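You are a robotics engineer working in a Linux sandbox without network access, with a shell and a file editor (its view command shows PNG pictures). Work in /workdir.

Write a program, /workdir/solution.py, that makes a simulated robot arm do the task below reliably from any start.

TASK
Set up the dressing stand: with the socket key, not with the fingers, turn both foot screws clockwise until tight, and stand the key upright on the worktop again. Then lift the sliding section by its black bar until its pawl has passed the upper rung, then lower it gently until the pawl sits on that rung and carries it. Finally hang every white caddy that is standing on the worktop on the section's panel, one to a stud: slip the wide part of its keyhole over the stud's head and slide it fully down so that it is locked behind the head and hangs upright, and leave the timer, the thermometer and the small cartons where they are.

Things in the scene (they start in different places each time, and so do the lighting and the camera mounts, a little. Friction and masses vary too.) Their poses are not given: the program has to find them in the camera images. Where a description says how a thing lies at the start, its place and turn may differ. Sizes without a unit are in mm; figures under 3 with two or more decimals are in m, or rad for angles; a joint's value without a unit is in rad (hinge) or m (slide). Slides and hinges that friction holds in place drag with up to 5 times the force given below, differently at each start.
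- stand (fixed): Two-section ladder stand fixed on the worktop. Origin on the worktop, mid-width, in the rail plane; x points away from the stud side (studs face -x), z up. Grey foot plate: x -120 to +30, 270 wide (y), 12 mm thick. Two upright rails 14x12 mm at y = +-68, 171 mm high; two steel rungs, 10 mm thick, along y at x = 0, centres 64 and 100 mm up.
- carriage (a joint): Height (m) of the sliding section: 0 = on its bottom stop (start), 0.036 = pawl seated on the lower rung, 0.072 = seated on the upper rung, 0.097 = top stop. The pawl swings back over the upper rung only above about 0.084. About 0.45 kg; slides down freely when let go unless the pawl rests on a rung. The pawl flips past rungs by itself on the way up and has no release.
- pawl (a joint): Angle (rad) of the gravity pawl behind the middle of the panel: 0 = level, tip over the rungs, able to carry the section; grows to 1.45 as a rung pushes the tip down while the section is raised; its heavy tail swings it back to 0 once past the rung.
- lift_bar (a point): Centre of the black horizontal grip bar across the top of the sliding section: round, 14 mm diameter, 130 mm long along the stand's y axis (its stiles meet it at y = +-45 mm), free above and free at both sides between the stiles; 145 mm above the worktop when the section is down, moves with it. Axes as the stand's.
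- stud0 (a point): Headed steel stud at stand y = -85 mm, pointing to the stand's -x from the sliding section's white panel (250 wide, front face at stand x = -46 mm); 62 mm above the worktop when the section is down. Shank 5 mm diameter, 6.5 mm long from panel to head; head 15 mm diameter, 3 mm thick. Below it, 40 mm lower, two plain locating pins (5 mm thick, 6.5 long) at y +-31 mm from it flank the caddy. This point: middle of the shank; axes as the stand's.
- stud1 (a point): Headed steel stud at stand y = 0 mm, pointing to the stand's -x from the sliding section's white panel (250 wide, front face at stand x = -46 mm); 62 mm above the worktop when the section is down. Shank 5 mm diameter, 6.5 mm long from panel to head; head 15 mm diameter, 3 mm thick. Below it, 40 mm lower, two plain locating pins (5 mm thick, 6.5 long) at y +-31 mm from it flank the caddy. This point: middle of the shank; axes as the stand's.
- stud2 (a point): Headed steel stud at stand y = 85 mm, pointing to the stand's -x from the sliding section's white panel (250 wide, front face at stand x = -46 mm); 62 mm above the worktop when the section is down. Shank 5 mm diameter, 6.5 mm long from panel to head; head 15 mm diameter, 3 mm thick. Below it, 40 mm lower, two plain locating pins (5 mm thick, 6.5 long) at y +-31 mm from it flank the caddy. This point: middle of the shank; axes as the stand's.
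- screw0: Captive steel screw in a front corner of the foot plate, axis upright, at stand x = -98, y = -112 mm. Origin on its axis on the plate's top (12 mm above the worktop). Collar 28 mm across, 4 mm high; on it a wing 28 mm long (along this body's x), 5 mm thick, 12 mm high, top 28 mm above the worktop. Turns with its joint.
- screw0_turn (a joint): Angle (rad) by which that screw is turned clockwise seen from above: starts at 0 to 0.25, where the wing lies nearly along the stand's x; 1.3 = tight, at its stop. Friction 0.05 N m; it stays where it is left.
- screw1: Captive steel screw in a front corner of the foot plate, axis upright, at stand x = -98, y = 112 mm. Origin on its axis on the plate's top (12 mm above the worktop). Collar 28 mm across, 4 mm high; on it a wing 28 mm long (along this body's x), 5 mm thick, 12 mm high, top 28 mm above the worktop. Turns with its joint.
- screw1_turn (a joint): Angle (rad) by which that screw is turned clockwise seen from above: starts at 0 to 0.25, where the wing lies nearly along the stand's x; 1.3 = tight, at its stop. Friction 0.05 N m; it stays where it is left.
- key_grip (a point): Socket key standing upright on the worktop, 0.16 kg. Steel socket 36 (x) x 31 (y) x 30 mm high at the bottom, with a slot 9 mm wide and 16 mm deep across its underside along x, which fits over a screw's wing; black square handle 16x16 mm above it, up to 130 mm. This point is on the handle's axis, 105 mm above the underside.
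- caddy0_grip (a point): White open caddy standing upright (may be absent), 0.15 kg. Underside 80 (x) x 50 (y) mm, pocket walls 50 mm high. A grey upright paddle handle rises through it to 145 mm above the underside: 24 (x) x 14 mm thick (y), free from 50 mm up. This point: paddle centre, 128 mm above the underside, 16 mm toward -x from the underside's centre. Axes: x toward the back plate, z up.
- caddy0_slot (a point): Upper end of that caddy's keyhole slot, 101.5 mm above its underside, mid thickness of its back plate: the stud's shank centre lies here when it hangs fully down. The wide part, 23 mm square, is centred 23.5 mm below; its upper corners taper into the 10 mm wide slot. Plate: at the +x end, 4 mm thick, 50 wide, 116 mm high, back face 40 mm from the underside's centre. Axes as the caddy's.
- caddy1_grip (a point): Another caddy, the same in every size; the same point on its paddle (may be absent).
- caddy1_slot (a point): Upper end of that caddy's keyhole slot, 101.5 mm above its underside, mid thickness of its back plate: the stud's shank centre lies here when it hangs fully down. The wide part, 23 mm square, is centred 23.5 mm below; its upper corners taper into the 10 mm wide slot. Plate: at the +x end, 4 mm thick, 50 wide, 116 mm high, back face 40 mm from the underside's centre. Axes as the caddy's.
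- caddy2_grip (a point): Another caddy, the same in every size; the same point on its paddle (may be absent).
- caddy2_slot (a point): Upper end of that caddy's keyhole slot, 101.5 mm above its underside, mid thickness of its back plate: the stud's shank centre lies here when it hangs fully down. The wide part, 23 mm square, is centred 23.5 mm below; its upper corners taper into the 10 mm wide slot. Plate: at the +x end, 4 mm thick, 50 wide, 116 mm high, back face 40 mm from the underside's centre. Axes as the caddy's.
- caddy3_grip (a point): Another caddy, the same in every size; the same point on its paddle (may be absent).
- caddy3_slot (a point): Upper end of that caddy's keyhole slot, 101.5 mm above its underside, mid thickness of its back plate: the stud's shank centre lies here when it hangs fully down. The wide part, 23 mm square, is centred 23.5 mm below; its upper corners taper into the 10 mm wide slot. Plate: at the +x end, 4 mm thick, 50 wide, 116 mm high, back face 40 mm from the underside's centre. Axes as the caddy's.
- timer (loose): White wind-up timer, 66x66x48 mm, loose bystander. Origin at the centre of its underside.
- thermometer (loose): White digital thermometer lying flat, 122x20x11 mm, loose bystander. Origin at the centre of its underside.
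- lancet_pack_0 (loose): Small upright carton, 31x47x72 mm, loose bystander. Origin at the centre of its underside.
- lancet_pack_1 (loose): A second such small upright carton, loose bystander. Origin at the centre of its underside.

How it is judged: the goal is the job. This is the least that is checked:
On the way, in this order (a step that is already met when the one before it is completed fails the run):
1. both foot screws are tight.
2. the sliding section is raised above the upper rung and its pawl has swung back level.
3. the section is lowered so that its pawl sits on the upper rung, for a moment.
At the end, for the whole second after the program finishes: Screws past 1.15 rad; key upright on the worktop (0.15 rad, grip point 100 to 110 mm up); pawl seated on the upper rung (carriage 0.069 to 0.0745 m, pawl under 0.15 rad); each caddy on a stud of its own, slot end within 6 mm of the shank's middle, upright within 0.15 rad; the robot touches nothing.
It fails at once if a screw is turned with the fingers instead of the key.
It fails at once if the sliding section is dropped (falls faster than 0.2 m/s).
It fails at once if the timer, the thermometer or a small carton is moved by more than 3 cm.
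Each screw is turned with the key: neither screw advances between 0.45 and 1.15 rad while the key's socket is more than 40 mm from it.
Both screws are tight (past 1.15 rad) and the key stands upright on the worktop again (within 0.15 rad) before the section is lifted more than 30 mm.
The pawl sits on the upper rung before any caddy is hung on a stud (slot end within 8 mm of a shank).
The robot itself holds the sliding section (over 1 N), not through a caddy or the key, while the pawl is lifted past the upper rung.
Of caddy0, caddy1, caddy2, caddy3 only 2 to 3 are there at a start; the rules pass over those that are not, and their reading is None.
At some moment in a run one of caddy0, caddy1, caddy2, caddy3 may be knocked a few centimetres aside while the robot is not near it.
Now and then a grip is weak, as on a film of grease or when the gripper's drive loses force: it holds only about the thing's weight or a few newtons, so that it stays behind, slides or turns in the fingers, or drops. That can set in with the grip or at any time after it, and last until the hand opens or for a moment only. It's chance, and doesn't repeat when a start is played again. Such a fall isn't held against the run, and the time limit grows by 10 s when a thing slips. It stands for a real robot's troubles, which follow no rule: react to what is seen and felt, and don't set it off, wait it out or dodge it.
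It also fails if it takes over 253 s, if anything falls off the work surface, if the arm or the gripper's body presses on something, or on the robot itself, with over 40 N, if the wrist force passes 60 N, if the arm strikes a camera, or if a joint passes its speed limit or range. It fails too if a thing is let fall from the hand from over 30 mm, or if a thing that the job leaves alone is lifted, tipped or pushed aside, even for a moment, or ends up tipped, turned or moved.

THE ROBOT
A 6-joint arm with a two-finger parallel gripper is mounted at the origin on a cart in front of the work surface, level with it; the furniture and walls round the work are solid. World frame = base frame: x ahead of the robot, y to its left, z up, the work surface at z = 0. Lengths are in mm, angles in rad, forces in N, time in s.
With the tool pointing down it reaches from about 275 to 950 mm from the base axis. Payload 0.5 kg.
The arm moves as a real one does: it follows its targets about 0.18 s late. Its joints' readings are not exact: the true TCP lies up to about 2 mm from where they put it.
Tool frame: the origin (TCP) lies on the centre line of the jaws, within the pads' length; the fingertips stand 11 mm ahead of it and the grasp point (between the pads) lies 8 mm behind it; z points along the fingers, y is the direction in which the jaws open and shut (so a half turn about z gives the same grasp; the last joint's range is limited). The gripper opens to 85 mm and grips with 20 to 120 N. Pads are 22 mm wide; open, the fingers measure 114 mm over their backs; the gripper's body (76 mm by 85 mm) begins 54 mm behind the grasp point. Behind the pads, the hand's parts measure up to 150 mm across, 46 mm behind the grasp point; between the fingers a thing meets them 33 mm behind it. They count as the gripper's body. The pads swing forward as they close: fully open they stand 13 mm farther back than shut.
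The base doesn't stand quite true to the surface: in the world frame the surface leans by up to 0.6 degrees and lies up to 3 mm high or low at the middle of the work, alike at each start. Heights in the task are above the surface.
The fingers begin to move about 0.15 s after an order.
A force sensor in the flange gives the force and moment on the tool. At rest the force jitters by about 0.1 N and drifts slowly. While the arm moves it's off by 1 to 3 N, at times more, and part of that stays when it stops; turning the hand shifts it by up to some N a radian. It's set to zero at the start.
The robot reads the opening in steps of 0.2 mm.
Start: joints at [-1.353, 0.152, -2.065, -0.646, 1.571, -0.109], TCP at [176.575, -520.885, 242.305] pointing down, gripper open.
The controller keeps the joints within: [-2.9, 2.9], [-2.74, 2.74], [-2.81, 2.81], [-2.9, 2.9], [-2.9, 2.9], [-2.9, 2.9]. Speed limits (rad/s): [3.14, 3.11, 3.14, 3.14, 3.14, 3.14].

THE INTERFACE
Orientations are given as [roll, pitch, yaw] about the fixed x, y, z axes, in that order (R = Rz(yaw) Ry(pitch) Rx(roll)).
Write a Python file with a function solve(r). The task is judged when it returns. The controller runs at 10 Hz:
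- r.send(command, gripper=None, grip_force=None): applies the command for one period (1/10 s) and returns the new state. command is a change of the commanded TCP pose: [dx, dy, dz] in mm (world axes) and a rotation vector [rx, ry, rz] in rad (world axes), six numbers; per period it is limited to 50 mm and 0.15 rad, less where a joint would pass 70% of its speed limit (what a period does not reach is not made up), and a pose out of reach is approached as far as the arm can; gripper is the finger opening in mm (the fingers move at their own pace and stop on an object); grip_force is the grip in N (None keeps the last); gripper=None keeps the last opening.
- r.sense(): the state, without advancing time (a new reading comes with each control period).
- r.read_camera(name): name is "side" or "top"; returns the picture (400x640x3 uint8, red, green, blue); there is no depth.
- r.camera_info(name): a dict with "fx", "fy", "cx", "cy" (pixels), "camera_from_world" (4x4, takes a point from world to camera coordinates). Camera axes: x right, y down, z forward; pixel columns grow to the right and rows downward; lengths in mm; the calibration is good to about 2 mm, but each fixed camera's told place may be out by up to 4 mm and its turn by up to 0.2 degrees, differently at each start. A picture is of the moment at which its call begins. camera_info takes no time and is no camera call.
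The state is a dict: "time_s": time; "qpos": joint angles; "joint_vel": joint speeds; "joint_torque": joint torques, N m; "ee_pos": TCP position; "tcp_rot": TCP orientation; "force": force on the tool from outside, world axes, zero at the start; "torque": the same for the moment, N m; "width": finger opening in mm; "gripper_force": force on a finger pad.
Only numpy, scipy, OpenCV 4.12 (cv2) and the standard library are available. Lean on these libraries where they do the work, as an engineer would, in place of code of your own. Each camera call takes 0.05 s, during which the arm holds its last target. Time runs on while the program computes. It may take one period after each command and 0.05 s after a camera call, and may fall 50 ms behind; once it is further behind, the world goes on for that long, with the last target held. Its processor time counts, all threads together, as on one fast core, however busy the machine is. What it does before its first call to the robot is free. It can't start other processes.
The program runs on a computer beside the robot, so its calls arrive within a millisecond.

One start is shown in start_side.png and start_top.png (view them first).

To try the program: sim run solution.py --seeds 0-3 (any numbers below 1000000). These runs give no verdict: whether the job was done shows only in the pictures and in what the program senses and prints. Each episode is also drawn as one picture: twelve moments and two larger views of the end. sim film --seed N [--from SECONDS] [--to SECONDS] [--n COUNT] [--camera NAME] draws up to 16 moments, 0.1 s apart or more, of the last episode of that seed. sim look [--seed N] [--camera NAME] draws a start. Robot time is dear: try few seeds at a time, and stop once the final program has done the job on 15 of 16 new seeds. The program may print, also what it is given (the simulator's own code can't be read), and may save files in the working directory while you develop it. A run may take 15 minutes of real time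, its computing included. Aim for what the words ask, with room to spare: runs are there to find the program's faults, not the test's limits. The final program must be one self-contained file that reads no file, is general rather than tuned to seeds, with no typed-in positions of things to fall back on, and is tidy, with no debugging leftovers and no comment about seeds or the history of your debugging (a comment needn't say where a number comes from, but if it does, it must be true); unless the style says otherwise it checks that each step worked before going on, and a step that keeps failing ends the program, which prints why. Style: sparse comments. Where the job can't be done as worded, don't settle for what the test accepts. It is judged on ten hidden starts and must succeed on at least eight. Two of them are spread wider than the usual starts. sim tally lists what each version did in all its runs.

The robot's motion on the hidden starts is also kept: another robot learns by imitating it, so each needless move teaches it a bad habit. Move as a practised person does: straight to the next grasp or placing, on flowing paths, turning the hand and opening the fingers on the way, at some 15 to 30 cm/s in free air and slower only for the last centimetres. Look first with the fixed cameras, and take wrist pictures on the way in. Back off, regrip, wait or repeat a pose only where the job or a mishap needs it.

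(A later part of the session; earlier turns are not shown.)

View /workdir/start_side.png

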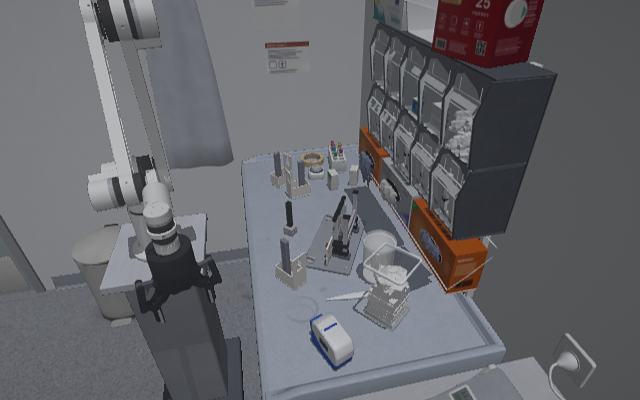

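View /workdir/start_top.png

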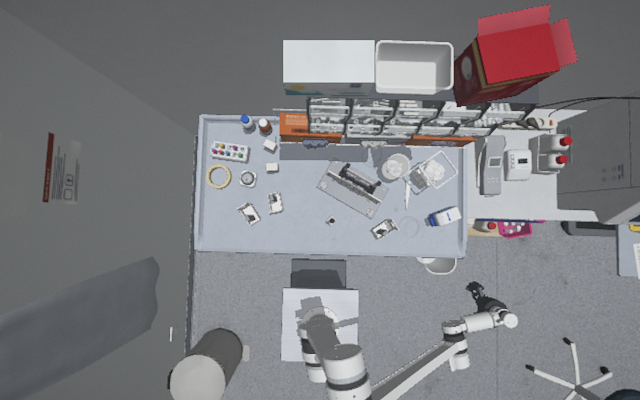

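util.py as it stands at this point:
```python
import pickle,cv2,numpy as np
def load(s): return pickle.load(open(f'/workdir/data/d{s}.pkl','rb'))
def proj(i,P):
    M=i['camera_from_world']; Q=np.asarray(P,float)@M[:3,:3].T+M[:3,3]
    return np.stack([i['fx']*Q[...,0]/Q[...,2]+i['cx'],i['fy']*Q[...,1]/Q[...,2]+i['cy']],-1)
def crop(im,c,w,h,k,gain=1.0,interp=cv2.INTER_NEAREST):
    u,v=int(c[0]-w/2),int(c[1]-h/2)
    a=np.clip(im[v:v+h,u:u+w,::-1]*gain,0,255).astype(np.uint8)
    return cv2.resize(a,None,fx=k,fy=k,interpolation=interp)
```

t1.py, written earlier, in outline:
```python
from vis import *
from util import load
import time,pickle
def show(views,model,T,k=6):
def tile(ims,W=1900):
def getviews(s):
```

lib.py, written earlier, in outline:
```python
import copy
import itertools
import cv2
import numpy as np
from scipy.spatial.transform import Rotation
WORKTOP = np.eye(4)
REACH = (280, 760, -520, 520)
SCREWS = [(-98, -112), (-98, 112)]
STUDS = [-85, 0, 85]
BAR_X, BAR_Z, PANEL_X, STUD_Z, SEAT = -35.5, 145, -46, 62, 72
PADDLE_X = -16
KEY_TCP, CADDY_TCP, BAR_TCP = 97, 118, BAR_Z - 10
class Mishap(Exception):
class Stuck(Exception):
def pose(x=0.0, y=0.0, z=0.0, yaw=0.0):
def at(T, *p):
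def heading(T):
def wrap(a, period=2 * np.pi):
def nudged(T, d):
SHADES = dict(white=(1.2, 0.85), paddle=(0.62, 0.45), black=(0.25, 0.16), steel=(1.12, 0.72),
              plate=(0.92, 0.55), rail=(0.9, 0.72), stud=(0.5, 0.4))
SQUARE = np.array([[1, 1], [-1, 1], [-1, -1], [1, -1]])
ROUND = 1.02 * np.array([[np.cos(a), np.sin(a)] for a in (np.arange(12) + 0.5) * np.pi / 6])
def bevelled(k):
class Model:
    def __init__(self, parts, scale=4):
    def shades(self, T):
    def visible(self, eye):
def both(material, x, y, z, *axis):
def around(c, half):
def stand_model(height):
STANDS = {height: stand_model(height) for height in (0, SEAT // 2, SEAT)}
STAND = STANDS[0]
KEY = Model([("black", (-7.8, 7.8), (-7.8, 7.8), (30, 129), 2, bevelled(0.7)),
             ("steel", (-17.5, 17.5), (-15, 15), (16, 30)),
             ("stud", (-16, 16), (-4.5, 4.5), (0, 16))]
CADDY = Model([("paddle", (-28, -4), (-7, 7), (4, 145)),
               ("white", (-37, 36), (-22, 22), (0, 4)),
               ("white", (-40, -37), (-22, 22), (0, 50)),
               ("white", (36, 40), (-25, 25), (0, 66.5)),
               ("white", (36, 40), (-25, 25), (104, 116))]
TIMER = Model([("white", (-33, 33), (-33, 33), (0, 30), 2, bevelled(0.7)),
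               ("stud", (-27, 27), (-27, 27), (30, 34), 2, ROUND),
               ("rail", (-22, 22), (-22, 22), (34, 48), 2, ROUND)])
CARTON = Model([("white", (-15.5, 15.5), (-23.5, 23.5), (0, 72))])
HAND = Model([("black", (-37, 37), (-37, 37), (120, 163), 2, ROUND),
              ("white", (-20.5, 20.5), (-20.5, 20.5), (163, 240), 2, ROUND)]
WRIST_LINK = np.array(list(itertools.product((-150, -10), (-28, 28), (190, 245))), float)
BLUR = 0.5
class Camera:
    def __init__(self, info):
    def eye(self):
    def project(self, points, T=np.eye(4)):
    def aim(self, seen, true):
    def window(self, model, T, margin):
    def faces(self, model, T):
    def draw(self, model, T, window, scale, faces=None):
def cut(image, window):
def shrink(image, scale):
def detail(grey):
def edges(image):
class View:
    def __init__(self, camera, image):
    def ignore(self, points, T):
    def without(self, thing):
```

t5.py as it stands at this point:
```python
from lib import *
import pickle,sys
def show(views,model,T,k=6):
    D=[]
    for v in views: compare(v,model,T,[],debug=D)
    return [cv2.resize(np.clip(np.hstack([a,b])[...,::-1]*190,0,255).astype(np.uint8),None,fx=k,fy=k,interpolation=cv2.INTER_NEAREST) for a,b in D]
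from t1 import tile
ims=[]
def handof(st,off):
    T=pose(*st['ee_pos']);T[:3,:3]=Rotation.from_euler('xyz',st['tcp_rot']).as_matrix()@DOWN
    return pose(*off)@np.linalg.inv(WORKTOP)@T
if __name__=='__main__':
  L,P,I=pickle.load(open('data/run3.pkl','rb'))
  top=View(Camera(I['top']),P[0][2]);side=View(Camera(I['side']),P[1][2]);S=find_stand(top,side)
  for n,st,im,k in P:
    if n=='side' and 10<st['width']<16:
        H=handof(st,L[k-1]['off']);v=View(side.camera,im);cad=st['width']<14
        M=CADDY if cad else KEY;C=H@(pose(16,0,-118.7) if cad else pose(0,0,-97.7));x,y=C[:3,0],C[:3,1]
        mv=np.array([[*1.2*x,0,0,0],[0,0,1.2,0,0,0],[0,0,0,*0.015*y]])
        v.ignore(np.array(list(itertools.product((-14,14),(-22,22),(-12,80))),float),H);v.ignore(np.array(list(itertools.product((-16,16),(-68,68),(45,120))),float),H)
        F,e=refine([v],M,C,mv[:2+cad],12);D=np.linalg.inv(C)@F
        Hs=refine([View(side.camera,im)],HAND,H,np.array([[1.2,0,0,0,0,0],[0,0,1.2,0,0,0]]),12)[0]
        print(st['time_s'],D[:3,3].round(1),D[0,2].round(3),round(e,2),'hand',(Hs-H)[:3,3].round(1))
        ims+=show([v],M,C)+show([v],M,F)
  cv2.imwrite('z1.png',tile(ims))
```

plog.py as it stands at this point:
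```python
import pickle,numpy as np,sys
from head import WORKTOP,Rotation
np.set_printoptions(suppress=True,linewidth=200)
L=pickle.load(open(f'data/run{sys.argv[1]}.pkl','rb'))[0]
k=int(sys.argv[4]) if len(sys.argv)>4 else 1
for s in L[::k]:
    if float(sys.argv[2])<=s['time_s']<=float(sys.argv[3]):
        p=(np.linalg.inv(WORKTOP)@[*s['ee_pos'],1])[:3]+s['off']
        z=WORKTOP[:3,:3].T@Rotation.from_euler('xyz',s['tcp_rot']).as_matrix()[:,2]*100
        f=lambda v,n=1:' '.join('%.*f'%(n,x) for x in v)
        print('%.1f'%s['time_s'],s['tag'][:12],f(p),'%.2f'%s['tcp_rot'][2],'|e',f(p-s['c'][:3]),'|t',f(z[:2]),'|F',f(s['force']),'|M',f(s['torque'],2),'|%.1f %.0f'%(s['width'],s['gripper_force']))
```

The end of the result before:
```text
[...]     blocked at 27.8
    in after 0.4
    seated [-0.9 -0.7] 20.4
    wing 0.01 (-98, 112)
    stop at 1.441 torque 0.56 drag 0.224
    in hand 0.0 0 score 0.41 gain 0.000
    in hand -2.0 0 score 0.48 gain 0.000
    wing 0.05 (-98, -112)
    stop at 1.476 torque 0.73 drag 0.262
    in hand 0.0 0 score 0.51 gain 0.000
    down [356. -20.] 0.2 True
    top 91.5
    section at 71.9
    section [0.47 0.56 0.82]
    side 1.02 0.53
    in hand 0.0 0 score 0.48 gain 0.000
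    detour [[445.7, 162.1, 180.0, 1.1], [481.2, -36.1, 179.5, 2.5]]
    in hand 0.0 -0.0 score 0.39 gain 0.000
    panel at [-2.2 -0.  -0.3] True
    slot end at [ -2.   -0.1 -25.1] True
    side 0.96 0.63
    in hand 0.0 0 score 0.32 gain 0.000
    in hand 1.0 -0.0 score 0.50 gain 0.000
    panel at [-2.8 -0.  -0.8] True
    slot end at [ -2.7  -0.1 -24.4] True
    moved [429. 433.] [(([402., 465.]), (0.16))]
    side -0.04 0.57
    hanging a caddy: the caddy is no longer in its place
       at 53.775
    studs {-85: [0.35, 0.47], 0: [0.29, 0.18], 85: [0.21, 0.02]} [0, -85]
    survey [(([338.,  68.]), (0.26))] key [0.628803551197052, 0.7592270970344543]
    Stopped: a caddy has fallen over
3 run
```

```bash
cd /workdir; cat > vw.py <<'E'
import sys,pickle
from util import *
from t1 import tile
L,P,I=pickle.load(open(f'data/run{sys.argv[1]}.pkl','rb'));t0,t1=map(float,sys.argv[2:4]);c=list(map(float,sys.argv[4:6]));w=int(sys.argv[6]) if len(sys.argv)>6 else 110
ims=[]
for n,st,im,k in P:
    if t0<=st['time_s']<=t1:
        a=crop(im,proj(I[n],[*c,60]),w,w,440/w,150/np.median(im[170:300,250:400]),cv2.INTER_CUBIC);cv2.putText(a,'%.1f'%st['time_s'],(5,25),0,0.8,(0,0,255),2);ims.append(a)
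cv2.imwrite('z1.png',tile(ims[-12:],1800))
E
python3 vw.py 2 25 60 440 330; python3 - <<'E'
import pickle
L=pickle.load(open('/workdir/data/run0.pkl','rb'))[0]
print([(round(s['time_s']),round(s['width'],1)) for s in L[30:420:12]])
E
```

View /workdir/z1.png

```text
[(5, 45.9), (6, 17.9), (7, 50.0), (9, 50.0), (11, 45.9), (12, 45.9), (13, 16.9), (14, 16.9), (16, 16.9), (17, 16.9), (18, 16.9), (19, 16.9), (20, 16.9), (22, 16.9), (23, 16.9), (24, 16.9), (25, 16.9), (26, 16.9), (28, 16.9), (29, 16.9), (30, 16.9), (31, 16.9), (32, 40.0), (34, 40.0), (35, 40.0), (37, 45.9), (38, 15.1), (40, 15.1), (41, 15.1), (42, 15.1), (43, 15.1), (44, 15.1), (46, 15.1)]
```

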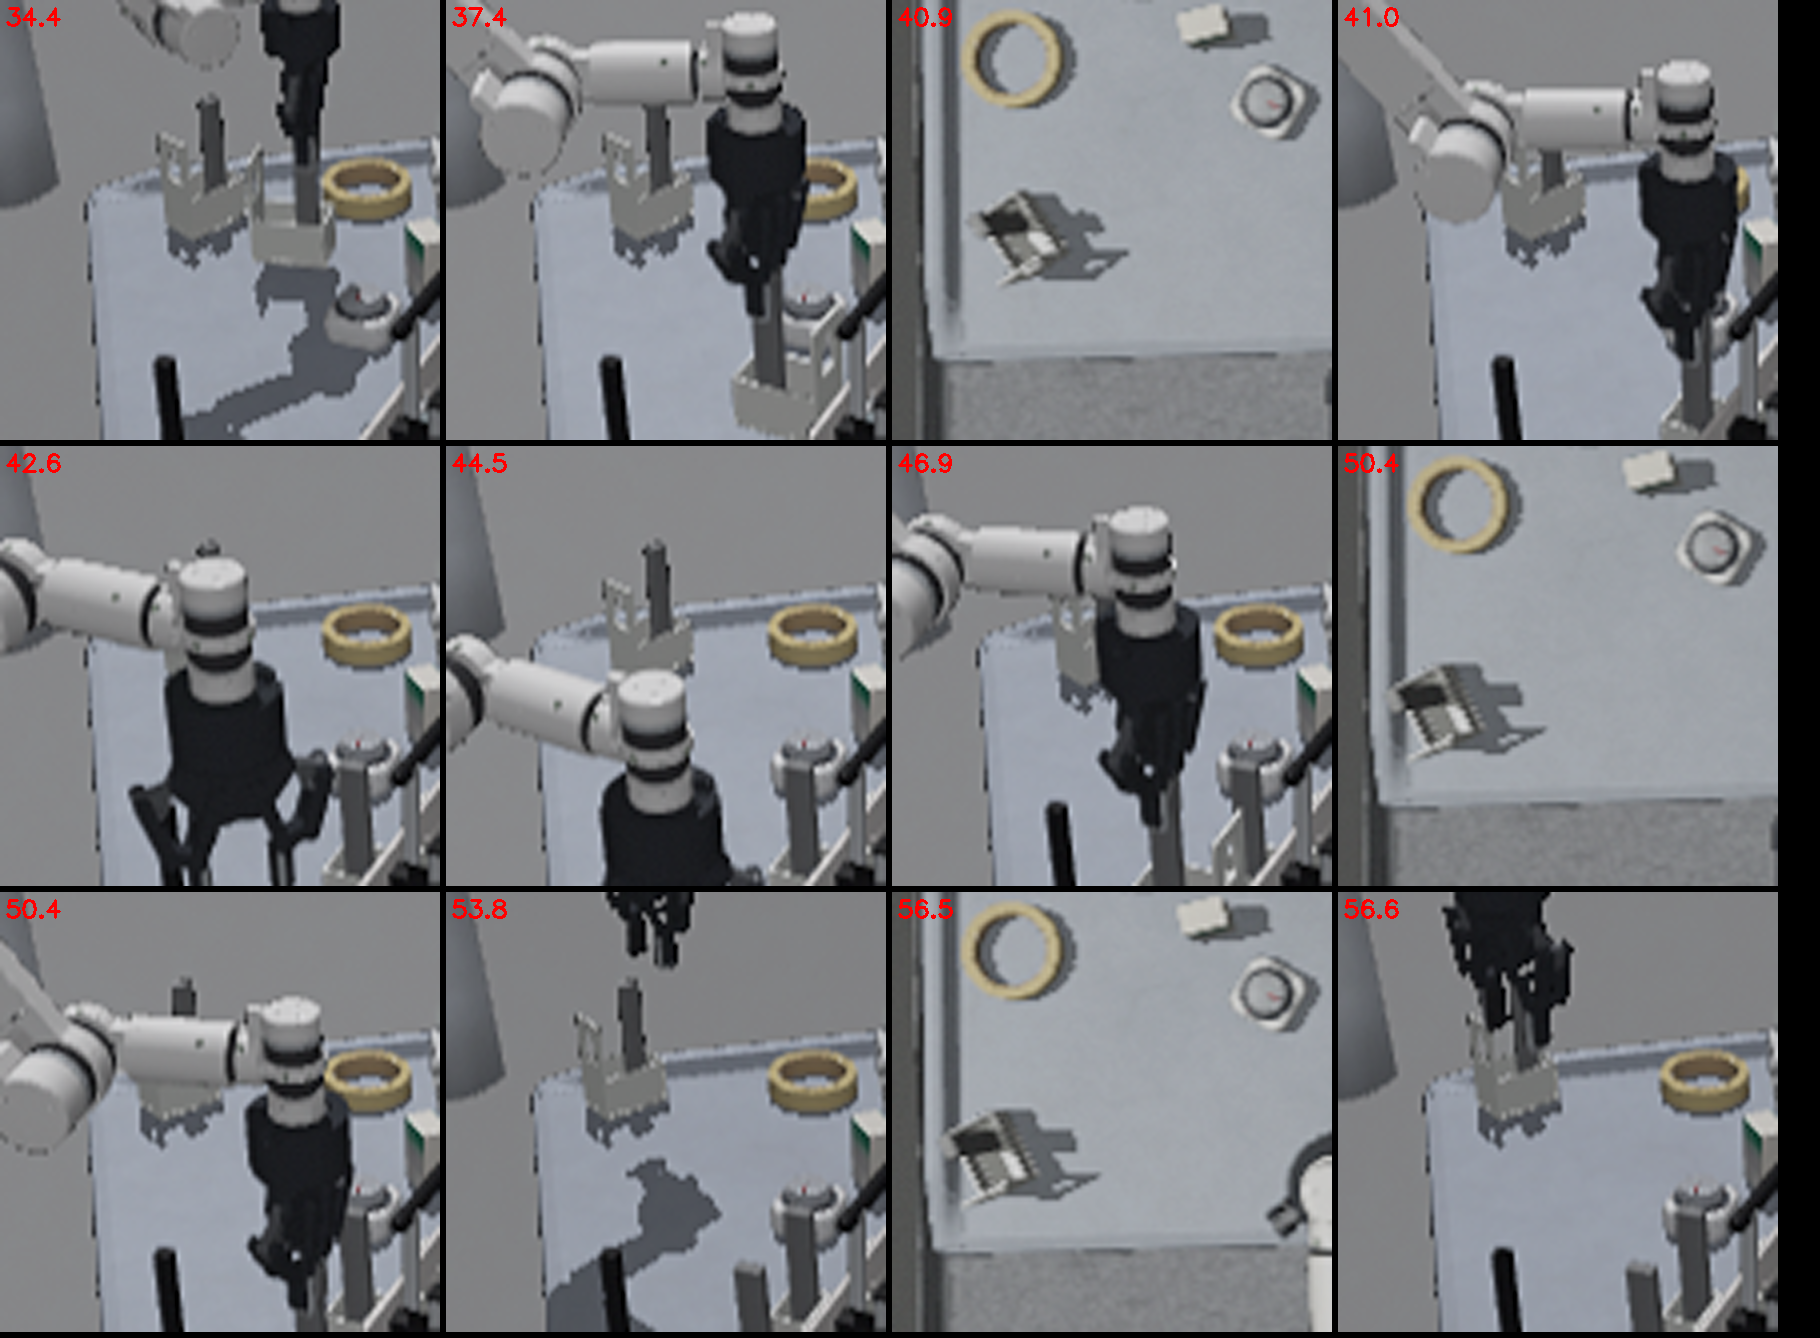

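```bash
cd /workdir; python3 - <<'E'
import pickle,numpy as np
L=sum([pickle.load(open(f'data/run{s}.pkl','rb'))[0] for s in (0,1,2)],[])
q=np.array([s['qpos'] for s in L]);p=np.array([s['ee_pos'] for s in L])
r=p[:,0]*np.cos(q[:,0])+p[:,1]*np.sin(q[:,0]);z=p[:,2]
a=q[:,1];b=q[:,1]-q[:,2];c=b+q[:,3];print(c.mean(),c.std())
A=np.c_[np.sin(a),np.cos(a),np.sin(b),np.cos(b),np.sin(c),np.cos(c),np.ones(len(a))]
A=A[:,[0,1,2,3,5,6]]
for y in (r,z): x=np.linalg.lstsq(A,y,rcond=None)[0];print(x.round(1),np.std(A@x-y))
E
cat > t7.py <<'E'
from lib import *
from util import load,crop
from t1 import tile
from multiprocessing import Pool
def one(k):
    d=load(k);V=[View(Camera(d[n+'_i']),d[n]) for n in('top','side')];S=find_stand(*V);K=find_key(V,REACH)
    ys=np.arange(36)*np.pi/36;P=[]
    for v in V: P.append(refine([v],KEY,K.T,flat_moves(0)[:2])[0])
    C=np.array([[v.match(KEY,pose(*T[:3,3],y),T[None,None,:3,3],edges)[0,0] for y in ys] for v,T in zip(V,P)])
    Rg=np.array([[(lambda c:c[0]/c[1])(compare(v,KEY,pose(*T[:3,3],y),[])) for y in ys] for v,T in zip(V,P)])
    est=[heading(K.T)%np.pi,ys[C[0].argmax()],ys[C[1].argmax()],ys[C.sum(0).argmax()],ys[Rg[0].argmin()],ys[Rg[1].argmin()]]
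    ims=[]
    for v,T,n,z in zip(V,P,('top','side'),(30,15)):
        c=v.camera.project(at(T,0,0,z));o=np.array([int(c[0]-8),int(c[1]-8)]);a=crop(d[n],c,16,16,9,170/v.level,cv2.INTER_CUBIC)
        for y,col in ((est[0],(0,0,255)),(est[3],(0,255,0))):
            for u in (v.camera.project(np.c_[SQUARE*[18,15.5],[30]*4],pose(*T[:3,3],y))-o+0.5)*9: cv2.circle(a,tuple(u.astype(int)),2,col,-1)
        ims.append(a)
    a=np.hstack(ims);cv2.putText(a,str(k),(2,15),0,0.5,(0,0,255),1)
    return est,a,C,Rg
with Pool(4) as p: X=p.map(one,range(48))
E_=np.array([x[0] for x in X]);D=wrap(E_[:,:,None]-E_[:,None,:],np.pi/2);print(np.sqrt((D**2).mean(0)).round(2));print((abs(wrap(E_[:,:,None]-E_[:,None,:],np.pi))>0.8).sum(0))
cv2.imwrite('z1.png',tile([x[1] for x in X],1800));pickle=__import__('pickle');pickle.dump(X,open('ky.pkl','wb'));print(E_[:4].round(2))
E
OPENBLAS_NUM_THREADS=1 python3 t7.py
```

View /workdir/z1.png

```text
1.5764667517767612 0.004298664255724336
[436.7   0.  409.7  -0.  203.2 153.6] 0.002220257820364707
[ -0.  436.7  -0.  409.7 152.8  57.3] 0.003932243359581954
[[0.   0.16 0.23 0.15 0.27 0.08]
 [0.16 0.   0.24 0.15 0.34 0.18]
 [0.23 0.24 0.   0.16 0.38 0.22]
 [0.15 0.15 0.16 0.   0.34 0.14]
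 [0.27 0.34 0.38 0.34 0.   0.27]
 [0.08 0.18 0.22 0.14 0.27 0.  ]]
[[ 0 16 14 11 11  6]
 [16  0 15  9 22 16]
 [14 15  0 10 14 11]
 [11  9 10  0 13  9]
 [11 22 14 13  0 13]
 [ 6 16 11  9 13  0]]
[[0.35 2.36 2.71 2.36 0.26 0.44]
 [1.53 1.57 3.05 1.57 0.35 1.57]
 [2.49 0.79 2.88 2.88 2.44 2.53]
 [2.51 2.53 2.62 2.53 2.44 2.53]]
```

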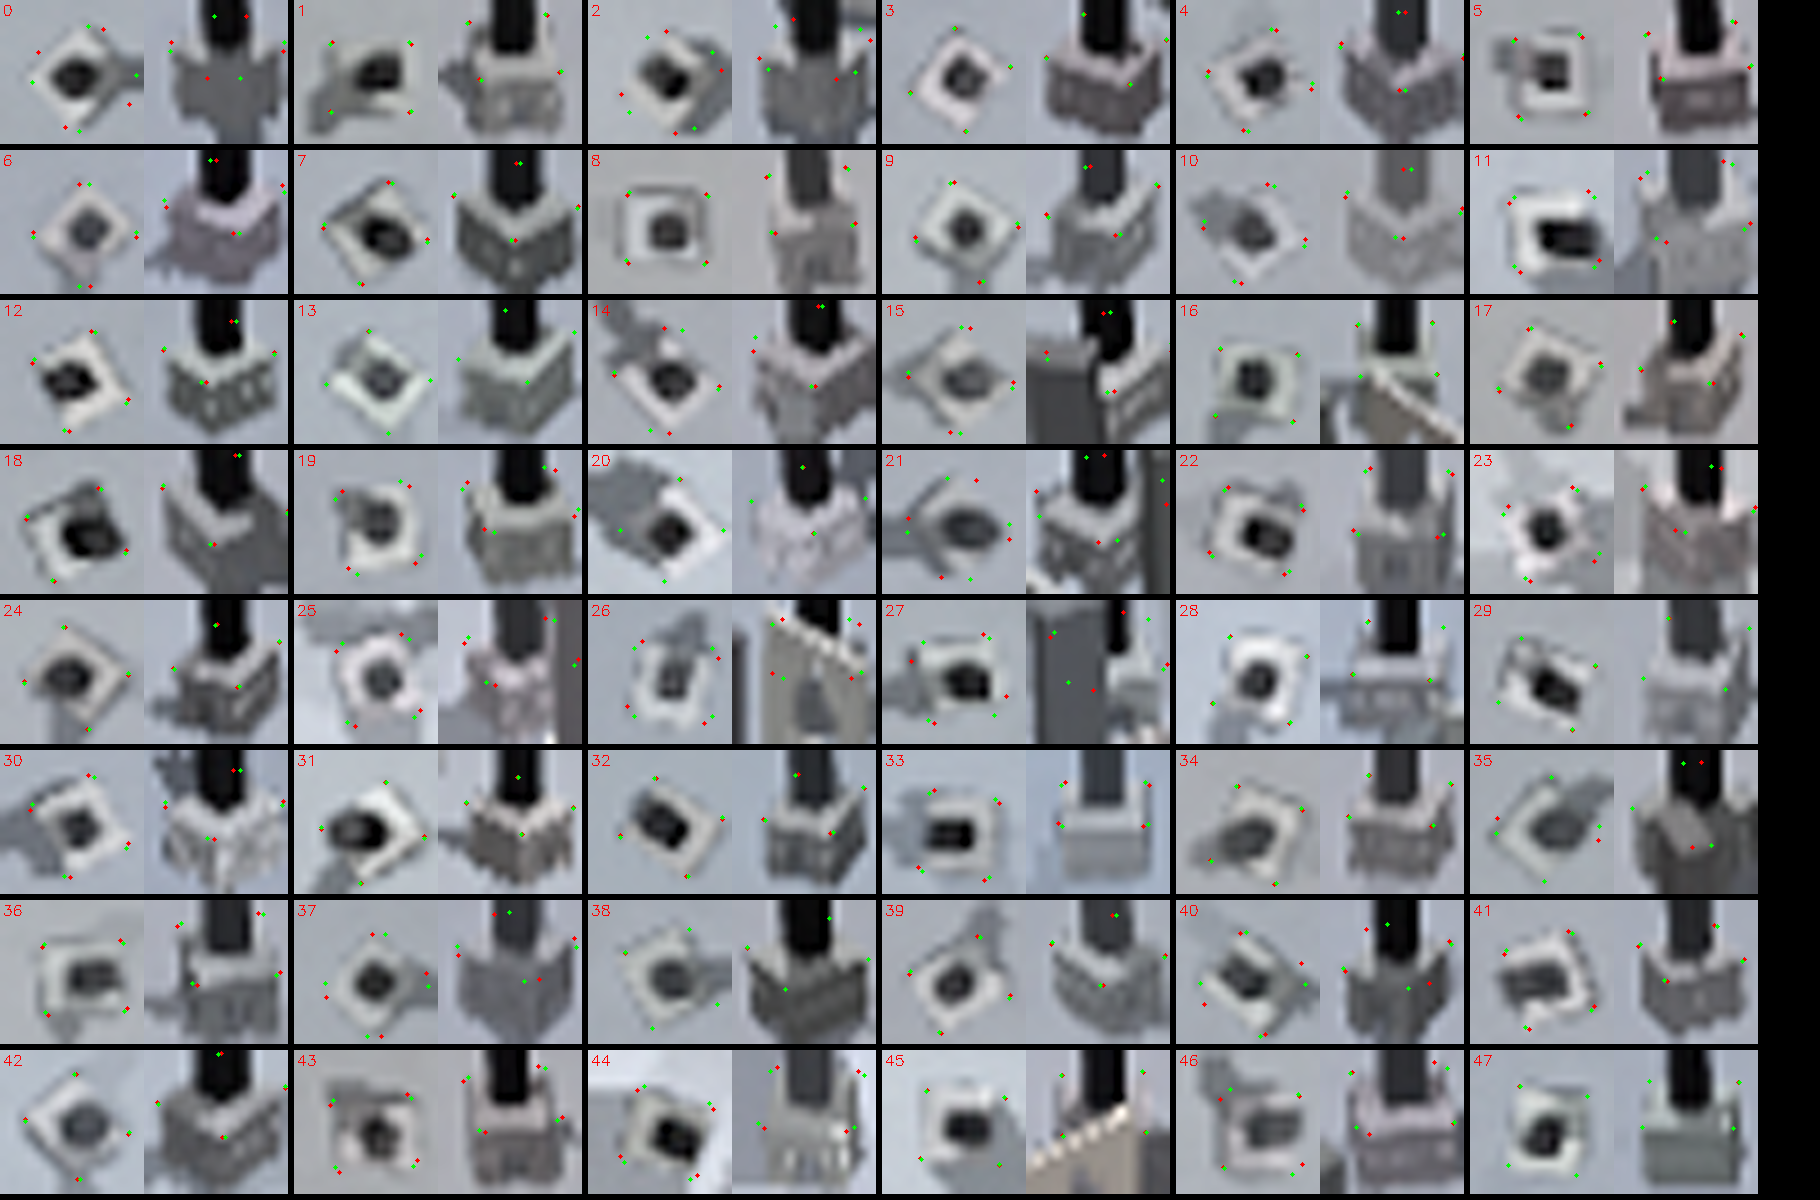

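```bash
cd /workdir; cat > t8.py <<'E'
from lib import *
from util import load,crop
from t1 import tile
from multiprocessing import Pool
import pickle,os
def prep(k):
    d=load(k);V=[View(Camera(d[n+'_i']),d[n]) for n in('top','side')];S=find_stand(*V);K=find_key(V,REACH)
    return [v.camera for v in V],[refine([v],KEY,K.T,flat_moves(0)[:2])[0] for v in V],K.T
if not os.path.exists('kp.pkl'):
    with Pool(4) as p: pickle.dump(p.map(prep,range(48)),open('kp.pkl','wb'))
X=pickle.load(open('kp.pkl','rb'))
def outline(view,T,ys,eps,hx=17.7,hy=15.2,cw=1.5):
    cam=view.camera;c=cam.project(at(T,0,0,15));lo=np.floor(c).astype(int)-14
    im=cv2.resize(cut(view.image,(lo,lo+29))/view.level,None,fx=4,fy=4,interpolation=cv2.INTER_CUBIC)
    im=np.dstack([im.mean(2),cw*(im[...,0]-im[...,2])])
    gx,gy=(cv2.Scharr(im,-1,*d,scale=1/8) for d in((1,0),(0,1)))
    xx,yy,xy=(gx*gx).sum(2),(gy*gy).sum(2),(gx*gy).sum(2);F=(xx-yy+2j*xy)/(xx+yy+eps**2)
    cor=SQUARE*[hx,hy];out=[]
    S=np.array([[a,b] for a in(-1,0,1) for b in(-1,0,1)])
    for y in ys:
        P=pose(*T[:3,3],y);eye=at(np.linalg.inv(P),*cam.eye());segs=[]
        for i in range(4):
            a,b=cor[i-1],cor[i];segs.append(([*a,30],[*b,30]))
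            if eye[2]<1000 and (a+b)@eye[:2]>0: segs.append(([*a,0],[*b,0]))
        if eye[2]<1000:
            u=cam.project(np.c_[cor,[15]*4],P)[:,0]
            for i in(u.argmin(),u.argmax()): segs.append(([*cor[i],0],[*cor[i],30]))
        uv=cam.project(np.array(segs,float),P);z=uv[...,0]+1j*uv[...,1];d=z[:,1]-z[:,0]
        p=(z[:,:1]+d[:,None]*np.linspace(0.15,0.85,8)-lo[0]-1j*lo[1]+0.5+0.5j)*4
        p=p[None]+(S[:,0]+1j*S[:,1])[:,None,None]
        v=-(F[p.imag.astype(int),p.real.astype(int)]*np.conj(d/abs(d))[:,None]**2).real
        out.append(((v.mean(2)*abs(d)).sum(1)/abs(d).sum()).max())
    return np.array(out)
ys=np.arange(90)*np.pi/90
VV=[[View(c,load(k)[n]) for c,n in zip(X[k][0],('top','side'))] for k in range(48)]
old=np.array([heading(x[2]) for x in X])
for eps in(0.01,0.02,0.04,0.08,0.03):
    C=np.array([[outline(v,T,ys,eps) for v,T in zip(VV[k],X[k][1])] for k in range(48)])
    a,b,c=ys[C[:,0].argmax(1)],ys[C[:,1].argmax(1)],ys[(C[:,0]+0.7*C[:,1]).argmax(1)]
    f=lambda u,v:'med %.3f rms %.2f flips %d'%(np.median(abs(wrap(u-v,np.pi/2))),np.sqrt((wrap(u-v,np.pi/2)**2).mean()),(abs(wrap(u-v,np.pi))>0.8).sum())
    print(eps,f(a,b),'|',f(a,old),'|',f(b,old),'|',f(c,old))
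ims=[]
for k in range(48):
    o2=[];d=load(k)
    for v,T,n,z in zip(VV[k],X[k][1],('top','side'),(30,15)):
        cc=v.camera.project(at(T,0,0,z));o=np.array([int(cc[0]-8),int(cc[1]-8)]);A=crop(d[n],cc,16,16,9,170/v.level,cv2.INTER_CUBIC)
        for u in (v.camera.project(np.c_[SQUARE*[18,15.5],[30]*4],pose(*T[:3,3],c[k]))-o+0.5)*9: cv2.circle(A,tuple(u.astype(int)),2,(0,0,255),-1)
        u=(v.camera.project(np.array([[-26,0,30.],[26,0,30]]),pose(*T[:3,3],c[k]))-o+0.5)*9
        for w in u: cv2.circle(A,tuple(w.astype(int)),2,(0,255,0),-1)
        o2.append(A)
    A=np.hstack(o2);cv2.putText(A,'%d  %.2f %.2f %.2f'%(k,a[k],b[k],old[k]%np.pi),(2,12),0,0.45,(0,0,255),1);ims.append(A)
cv2.imwrite('z1.png',tile(ims,1800))
E
OPENBLAS_NUM_THREADS=1 python3 t8.py
```

View /workdir/z1.png

```text
0.01 med 0.105 rms 0.18 flips 13 | med 0.069 rms 0.16 flips 15 | med 0.061 rms 0.14 flips 16 | med 0.068 rms 0.13 flips 15
0.02 med 0.070 rms 0.17 flips 13 | med 0.069 rms 0.16 flips 16 | med 0.064 rms 0.14 flips 17 | med 0.068 rms 0.13 flips 14
0.04 med 0.105 rms 0.18 flips 11 | med 0.089 rms 0.16 flips 15 | med 0.076 rms 0.15 flips 16 | med 0.068 rms 0.13 flips 14
0.08 med 0.070 rms 0.19 flips 14 | med 0.069 rms 0.18 flips 16 | med 0.064 rms 0.15 flips 14 | med 0.076 rms 0.13 flips 14
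0.03 med 0.070 rms 0.17 flips 10 | med 0.078 rms 0.16 flips 15 | med 0.073 rms 0.14 flips 17 | med 0.068 rms 0.13 flips 14
```

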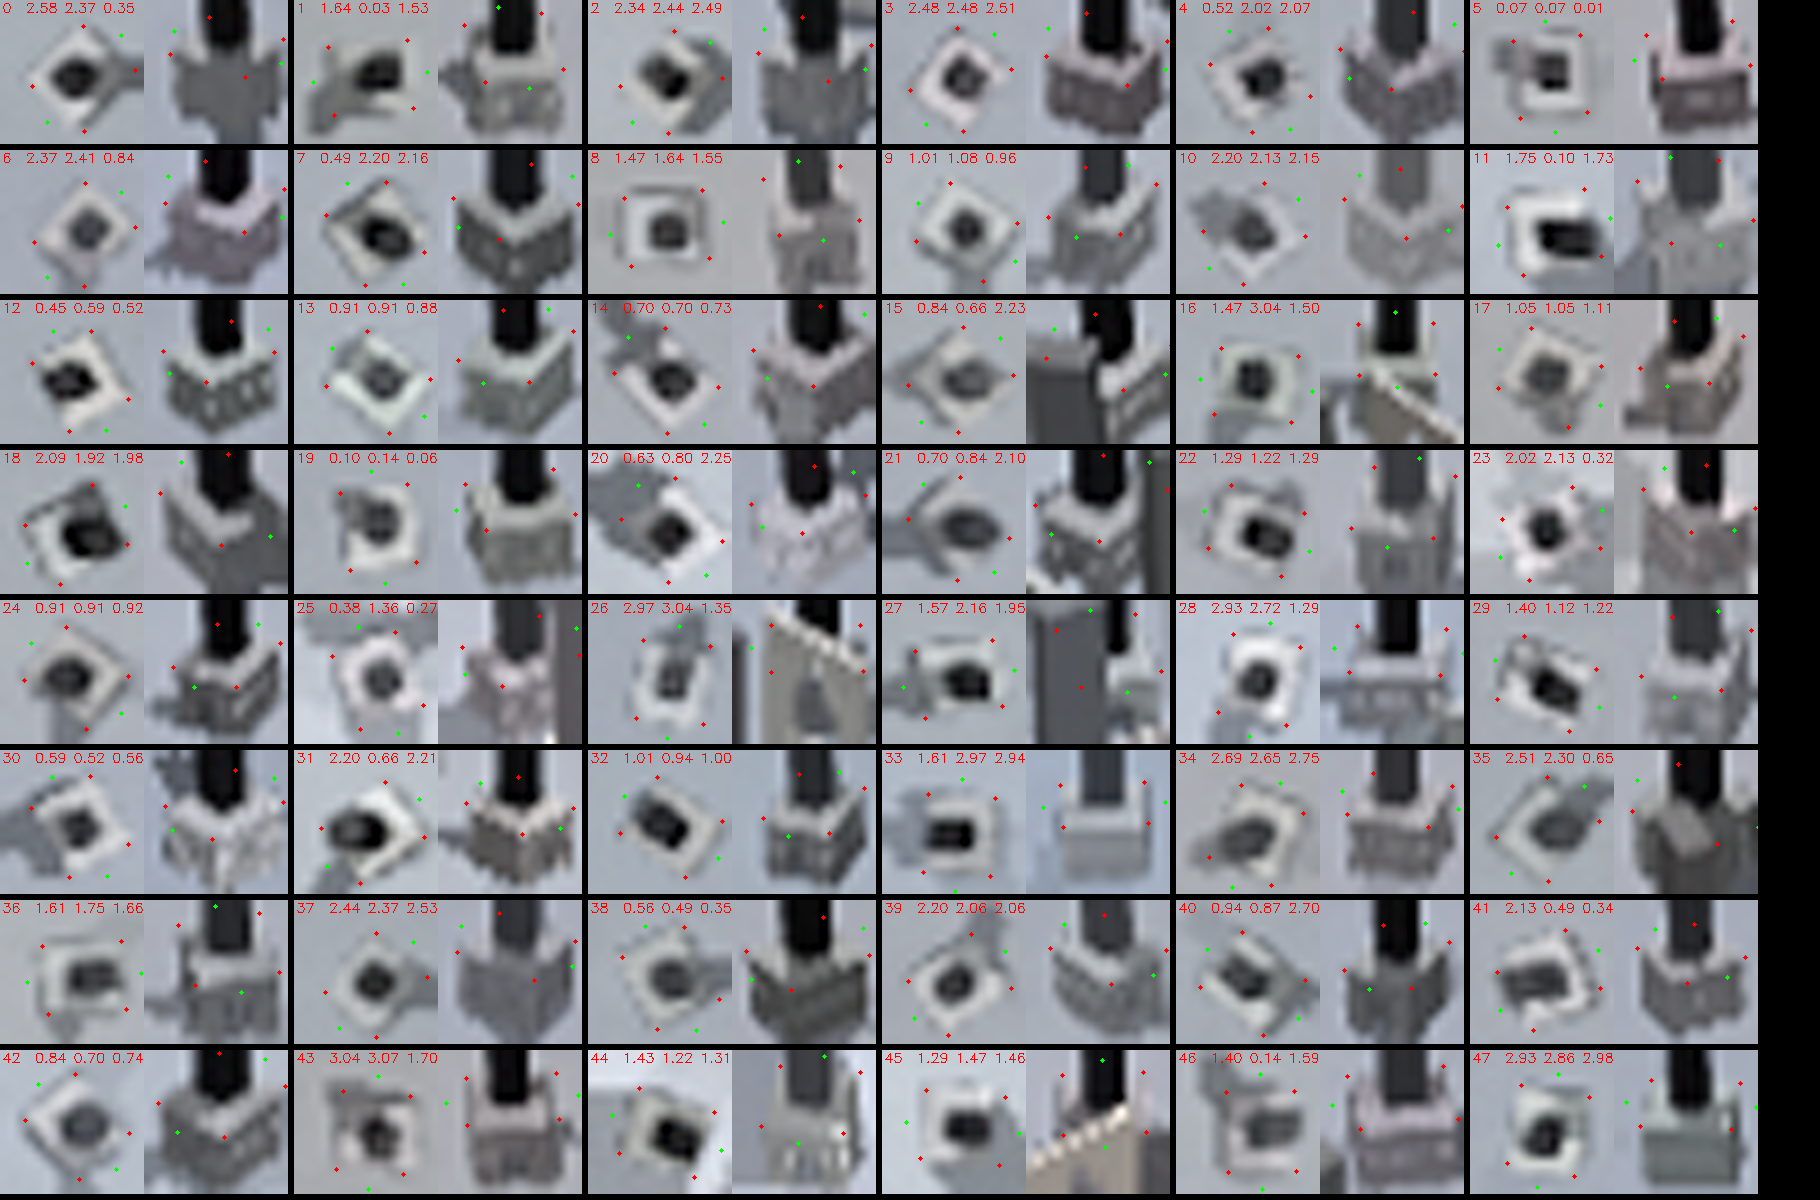

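```bash
cd /workdir; cat > t9.py <<'E'
from lib import *
import pickle,sys
from t5 import handof,show
from t1 import tile
OPEN=Model([("black", (-7.8, 7.8), (-7.8, 7.8), (30, 129), 2, bevelled(0.7)),("steel", (-17.7, 17.7), (-15.2, 15.2), (16, 30))]+ both("steel", (-17.7, 17.7), (4.5, 15.2), (0, 16)), scale=8)
ims=[]
for s in sys.argv[1:]:
  L,P,I=pickle.load(open(f'data/run{s}.pkl','rb'))
  top=View(Camera(I['top']),P[0][2]);side=View(Camera(I['side']),P[1][2]);S=find_stand(top,side)
  for n,st,im,k in P:
    if n=='side' and 14.5<st['width']<15.5 and 'turn' not in L[k-1]['tag']:
        H=handof(st,L[k-1]['off']);v=View(side.camera,im)
        v.ignore(np.array(list(itertools.product((-25,25),(-25,25),(-25,80))),float),H)
        T=refine([v],OPEN,H@pose(z=-97),np.array([[1.2,0,0,0,0,0],[0,0,1.2,0,0,0]]))[0]
        r=[compare(v,OPEN,T@pose(yaw=y),[]) for y in (0,np.pi/2)]
        e=[v.match(OPEN,T@pose(yaw=y),T[None,None,:3,3],edges)[0,0] for y in (0,np.pi/2)]
        print(s,'%.1f yaw %.2f z %.0f region %.3f edges %.3f'%(st['time_s'],heading(H),T[2,3],r[1][0]/r[1][1]-r[0][0]/r[0][1],e[0]-e[1]))
        ims+=[show([v],OPEN,T)[0][100:]]
    if n=='side' and 12<st['width']<14.5 and 'hang' in L[k-1]['tag']:
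        H=handof(st,L[k-1]['off']);v=View(side.camera,im);f=0 if abs(wrap(heading(H)-heading(S)))<1 else np.pi
        T=H@pose(yaw=f)@pose(16,0,-118);sh=np.arange(-7,7.1,0.5);sl=np.arange(-2,12.)
        pl=T[:3,3]-sl[:,None,None]*T[:3,2]+sh[:,None]*T[:3,0];out=[]
        for ft in (detail,edges):
            sc=v.match(CADDY,T,pl,ft);i,j=np.unravel_index(sc.argmax(),sc.shape);out+=[sh[j],sl[i],round(float(sc.max()),2)]
        v.ignore(np.array(list(itertools.product((-14,14),(-22,22),(-12,80))),float),H);v.ignore(np.array(list(itertools.product((-16,16),(-68,68),(45,120))),float),H)
        F,e=refine([v],CADDY,T,np.array([[*1.2*T[:3,0],0,0,0],[0,0,1.2,0,0,0]]),8)
        print('   caddy',s,np.array(out),(np.linalg.inv(T)@F)[:3,3].round(1))
cv2.imwrite('z1.png',tile(ims))
E
OPENBLAS_NUM_THREADS=1 python3 t9.py 0 1 2 3
```

View /workdir/z1.png

```text
0 38.9 yaw 0.20 z 21 region 0.031 edges -0.008
0 39.4 yaw 0.11 z 45 region 0.104 edges 0.006
0 44.5 yaw -1.20 z 35 region 0.023 edges 0.027
0 45.6 yaw -0.16 z 43 region 0.025 edges 0.023
0 51.6 yaw -1.25 z 35 region 0.020 edges 0.030
   caddy 0 [0.   0.   0.48 3.5  1.   0.36] [ 2.3  0.  -1.8]
   caddy 0 [0.   0.   0.46 0.   0.   0.3 ] [-0.6 -0.  -0.1]
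   caddy 0 [-3.5   4.    0.37  0.    4.    0.35] [-2.1  0.  -2.4]
1 7.3 yaw -1.52 z 22 region 0.183 edges 0.056
1 8.6 yaw -0.32 z 46 region -0.074 edges 0.026
1 13.3 yaw -1.26 z 34 region 0.081 edges 0.001
1 14.3 yaw -0.32 z 44 region 0.034 edges 0.019
1 19.3 yaw -1.32 z 38 region 0.212 edges 0.057
   caddy 1 [-3.5   4.    0.32 -3.5   3.    0.44] [-4.3  0.  -2.2]
   caddy 1 [0.   0.   0.35 0.   0.   0.36] [-1.2  0.   0.6]
2 8.8 yaw -0.65 z 23 region 0.064 edges 0.019
2 9.2 yaw -0.70 z 47 region 0.090 edges 0.021
2 14.9 yaw -1.89 z 38 region 0.221 edges 0.050
2 15.8 yaw -0.96 z 45 region 0.094 edges 0.024
2 20.8 yaw -1.96 z 36 region 0.203 edges 0.043
   caddy 2 [0.   0.   0.37 0.   0.   0.4 ] [1.9 0.  0.8]
   caddy 2 [ 3.    3.    0.48  3.5  -1.    0.53] [ 2.5 -0.  -0.3]
3 8.0 yaw 0.32 z 45 region 0.014 edges -0.010
3 13.9 yaw 0.31 z 40 region 0.007 edges 0.003
3 18.6 yaw -0.78 z 19 region 0.052 edges -0.018
```

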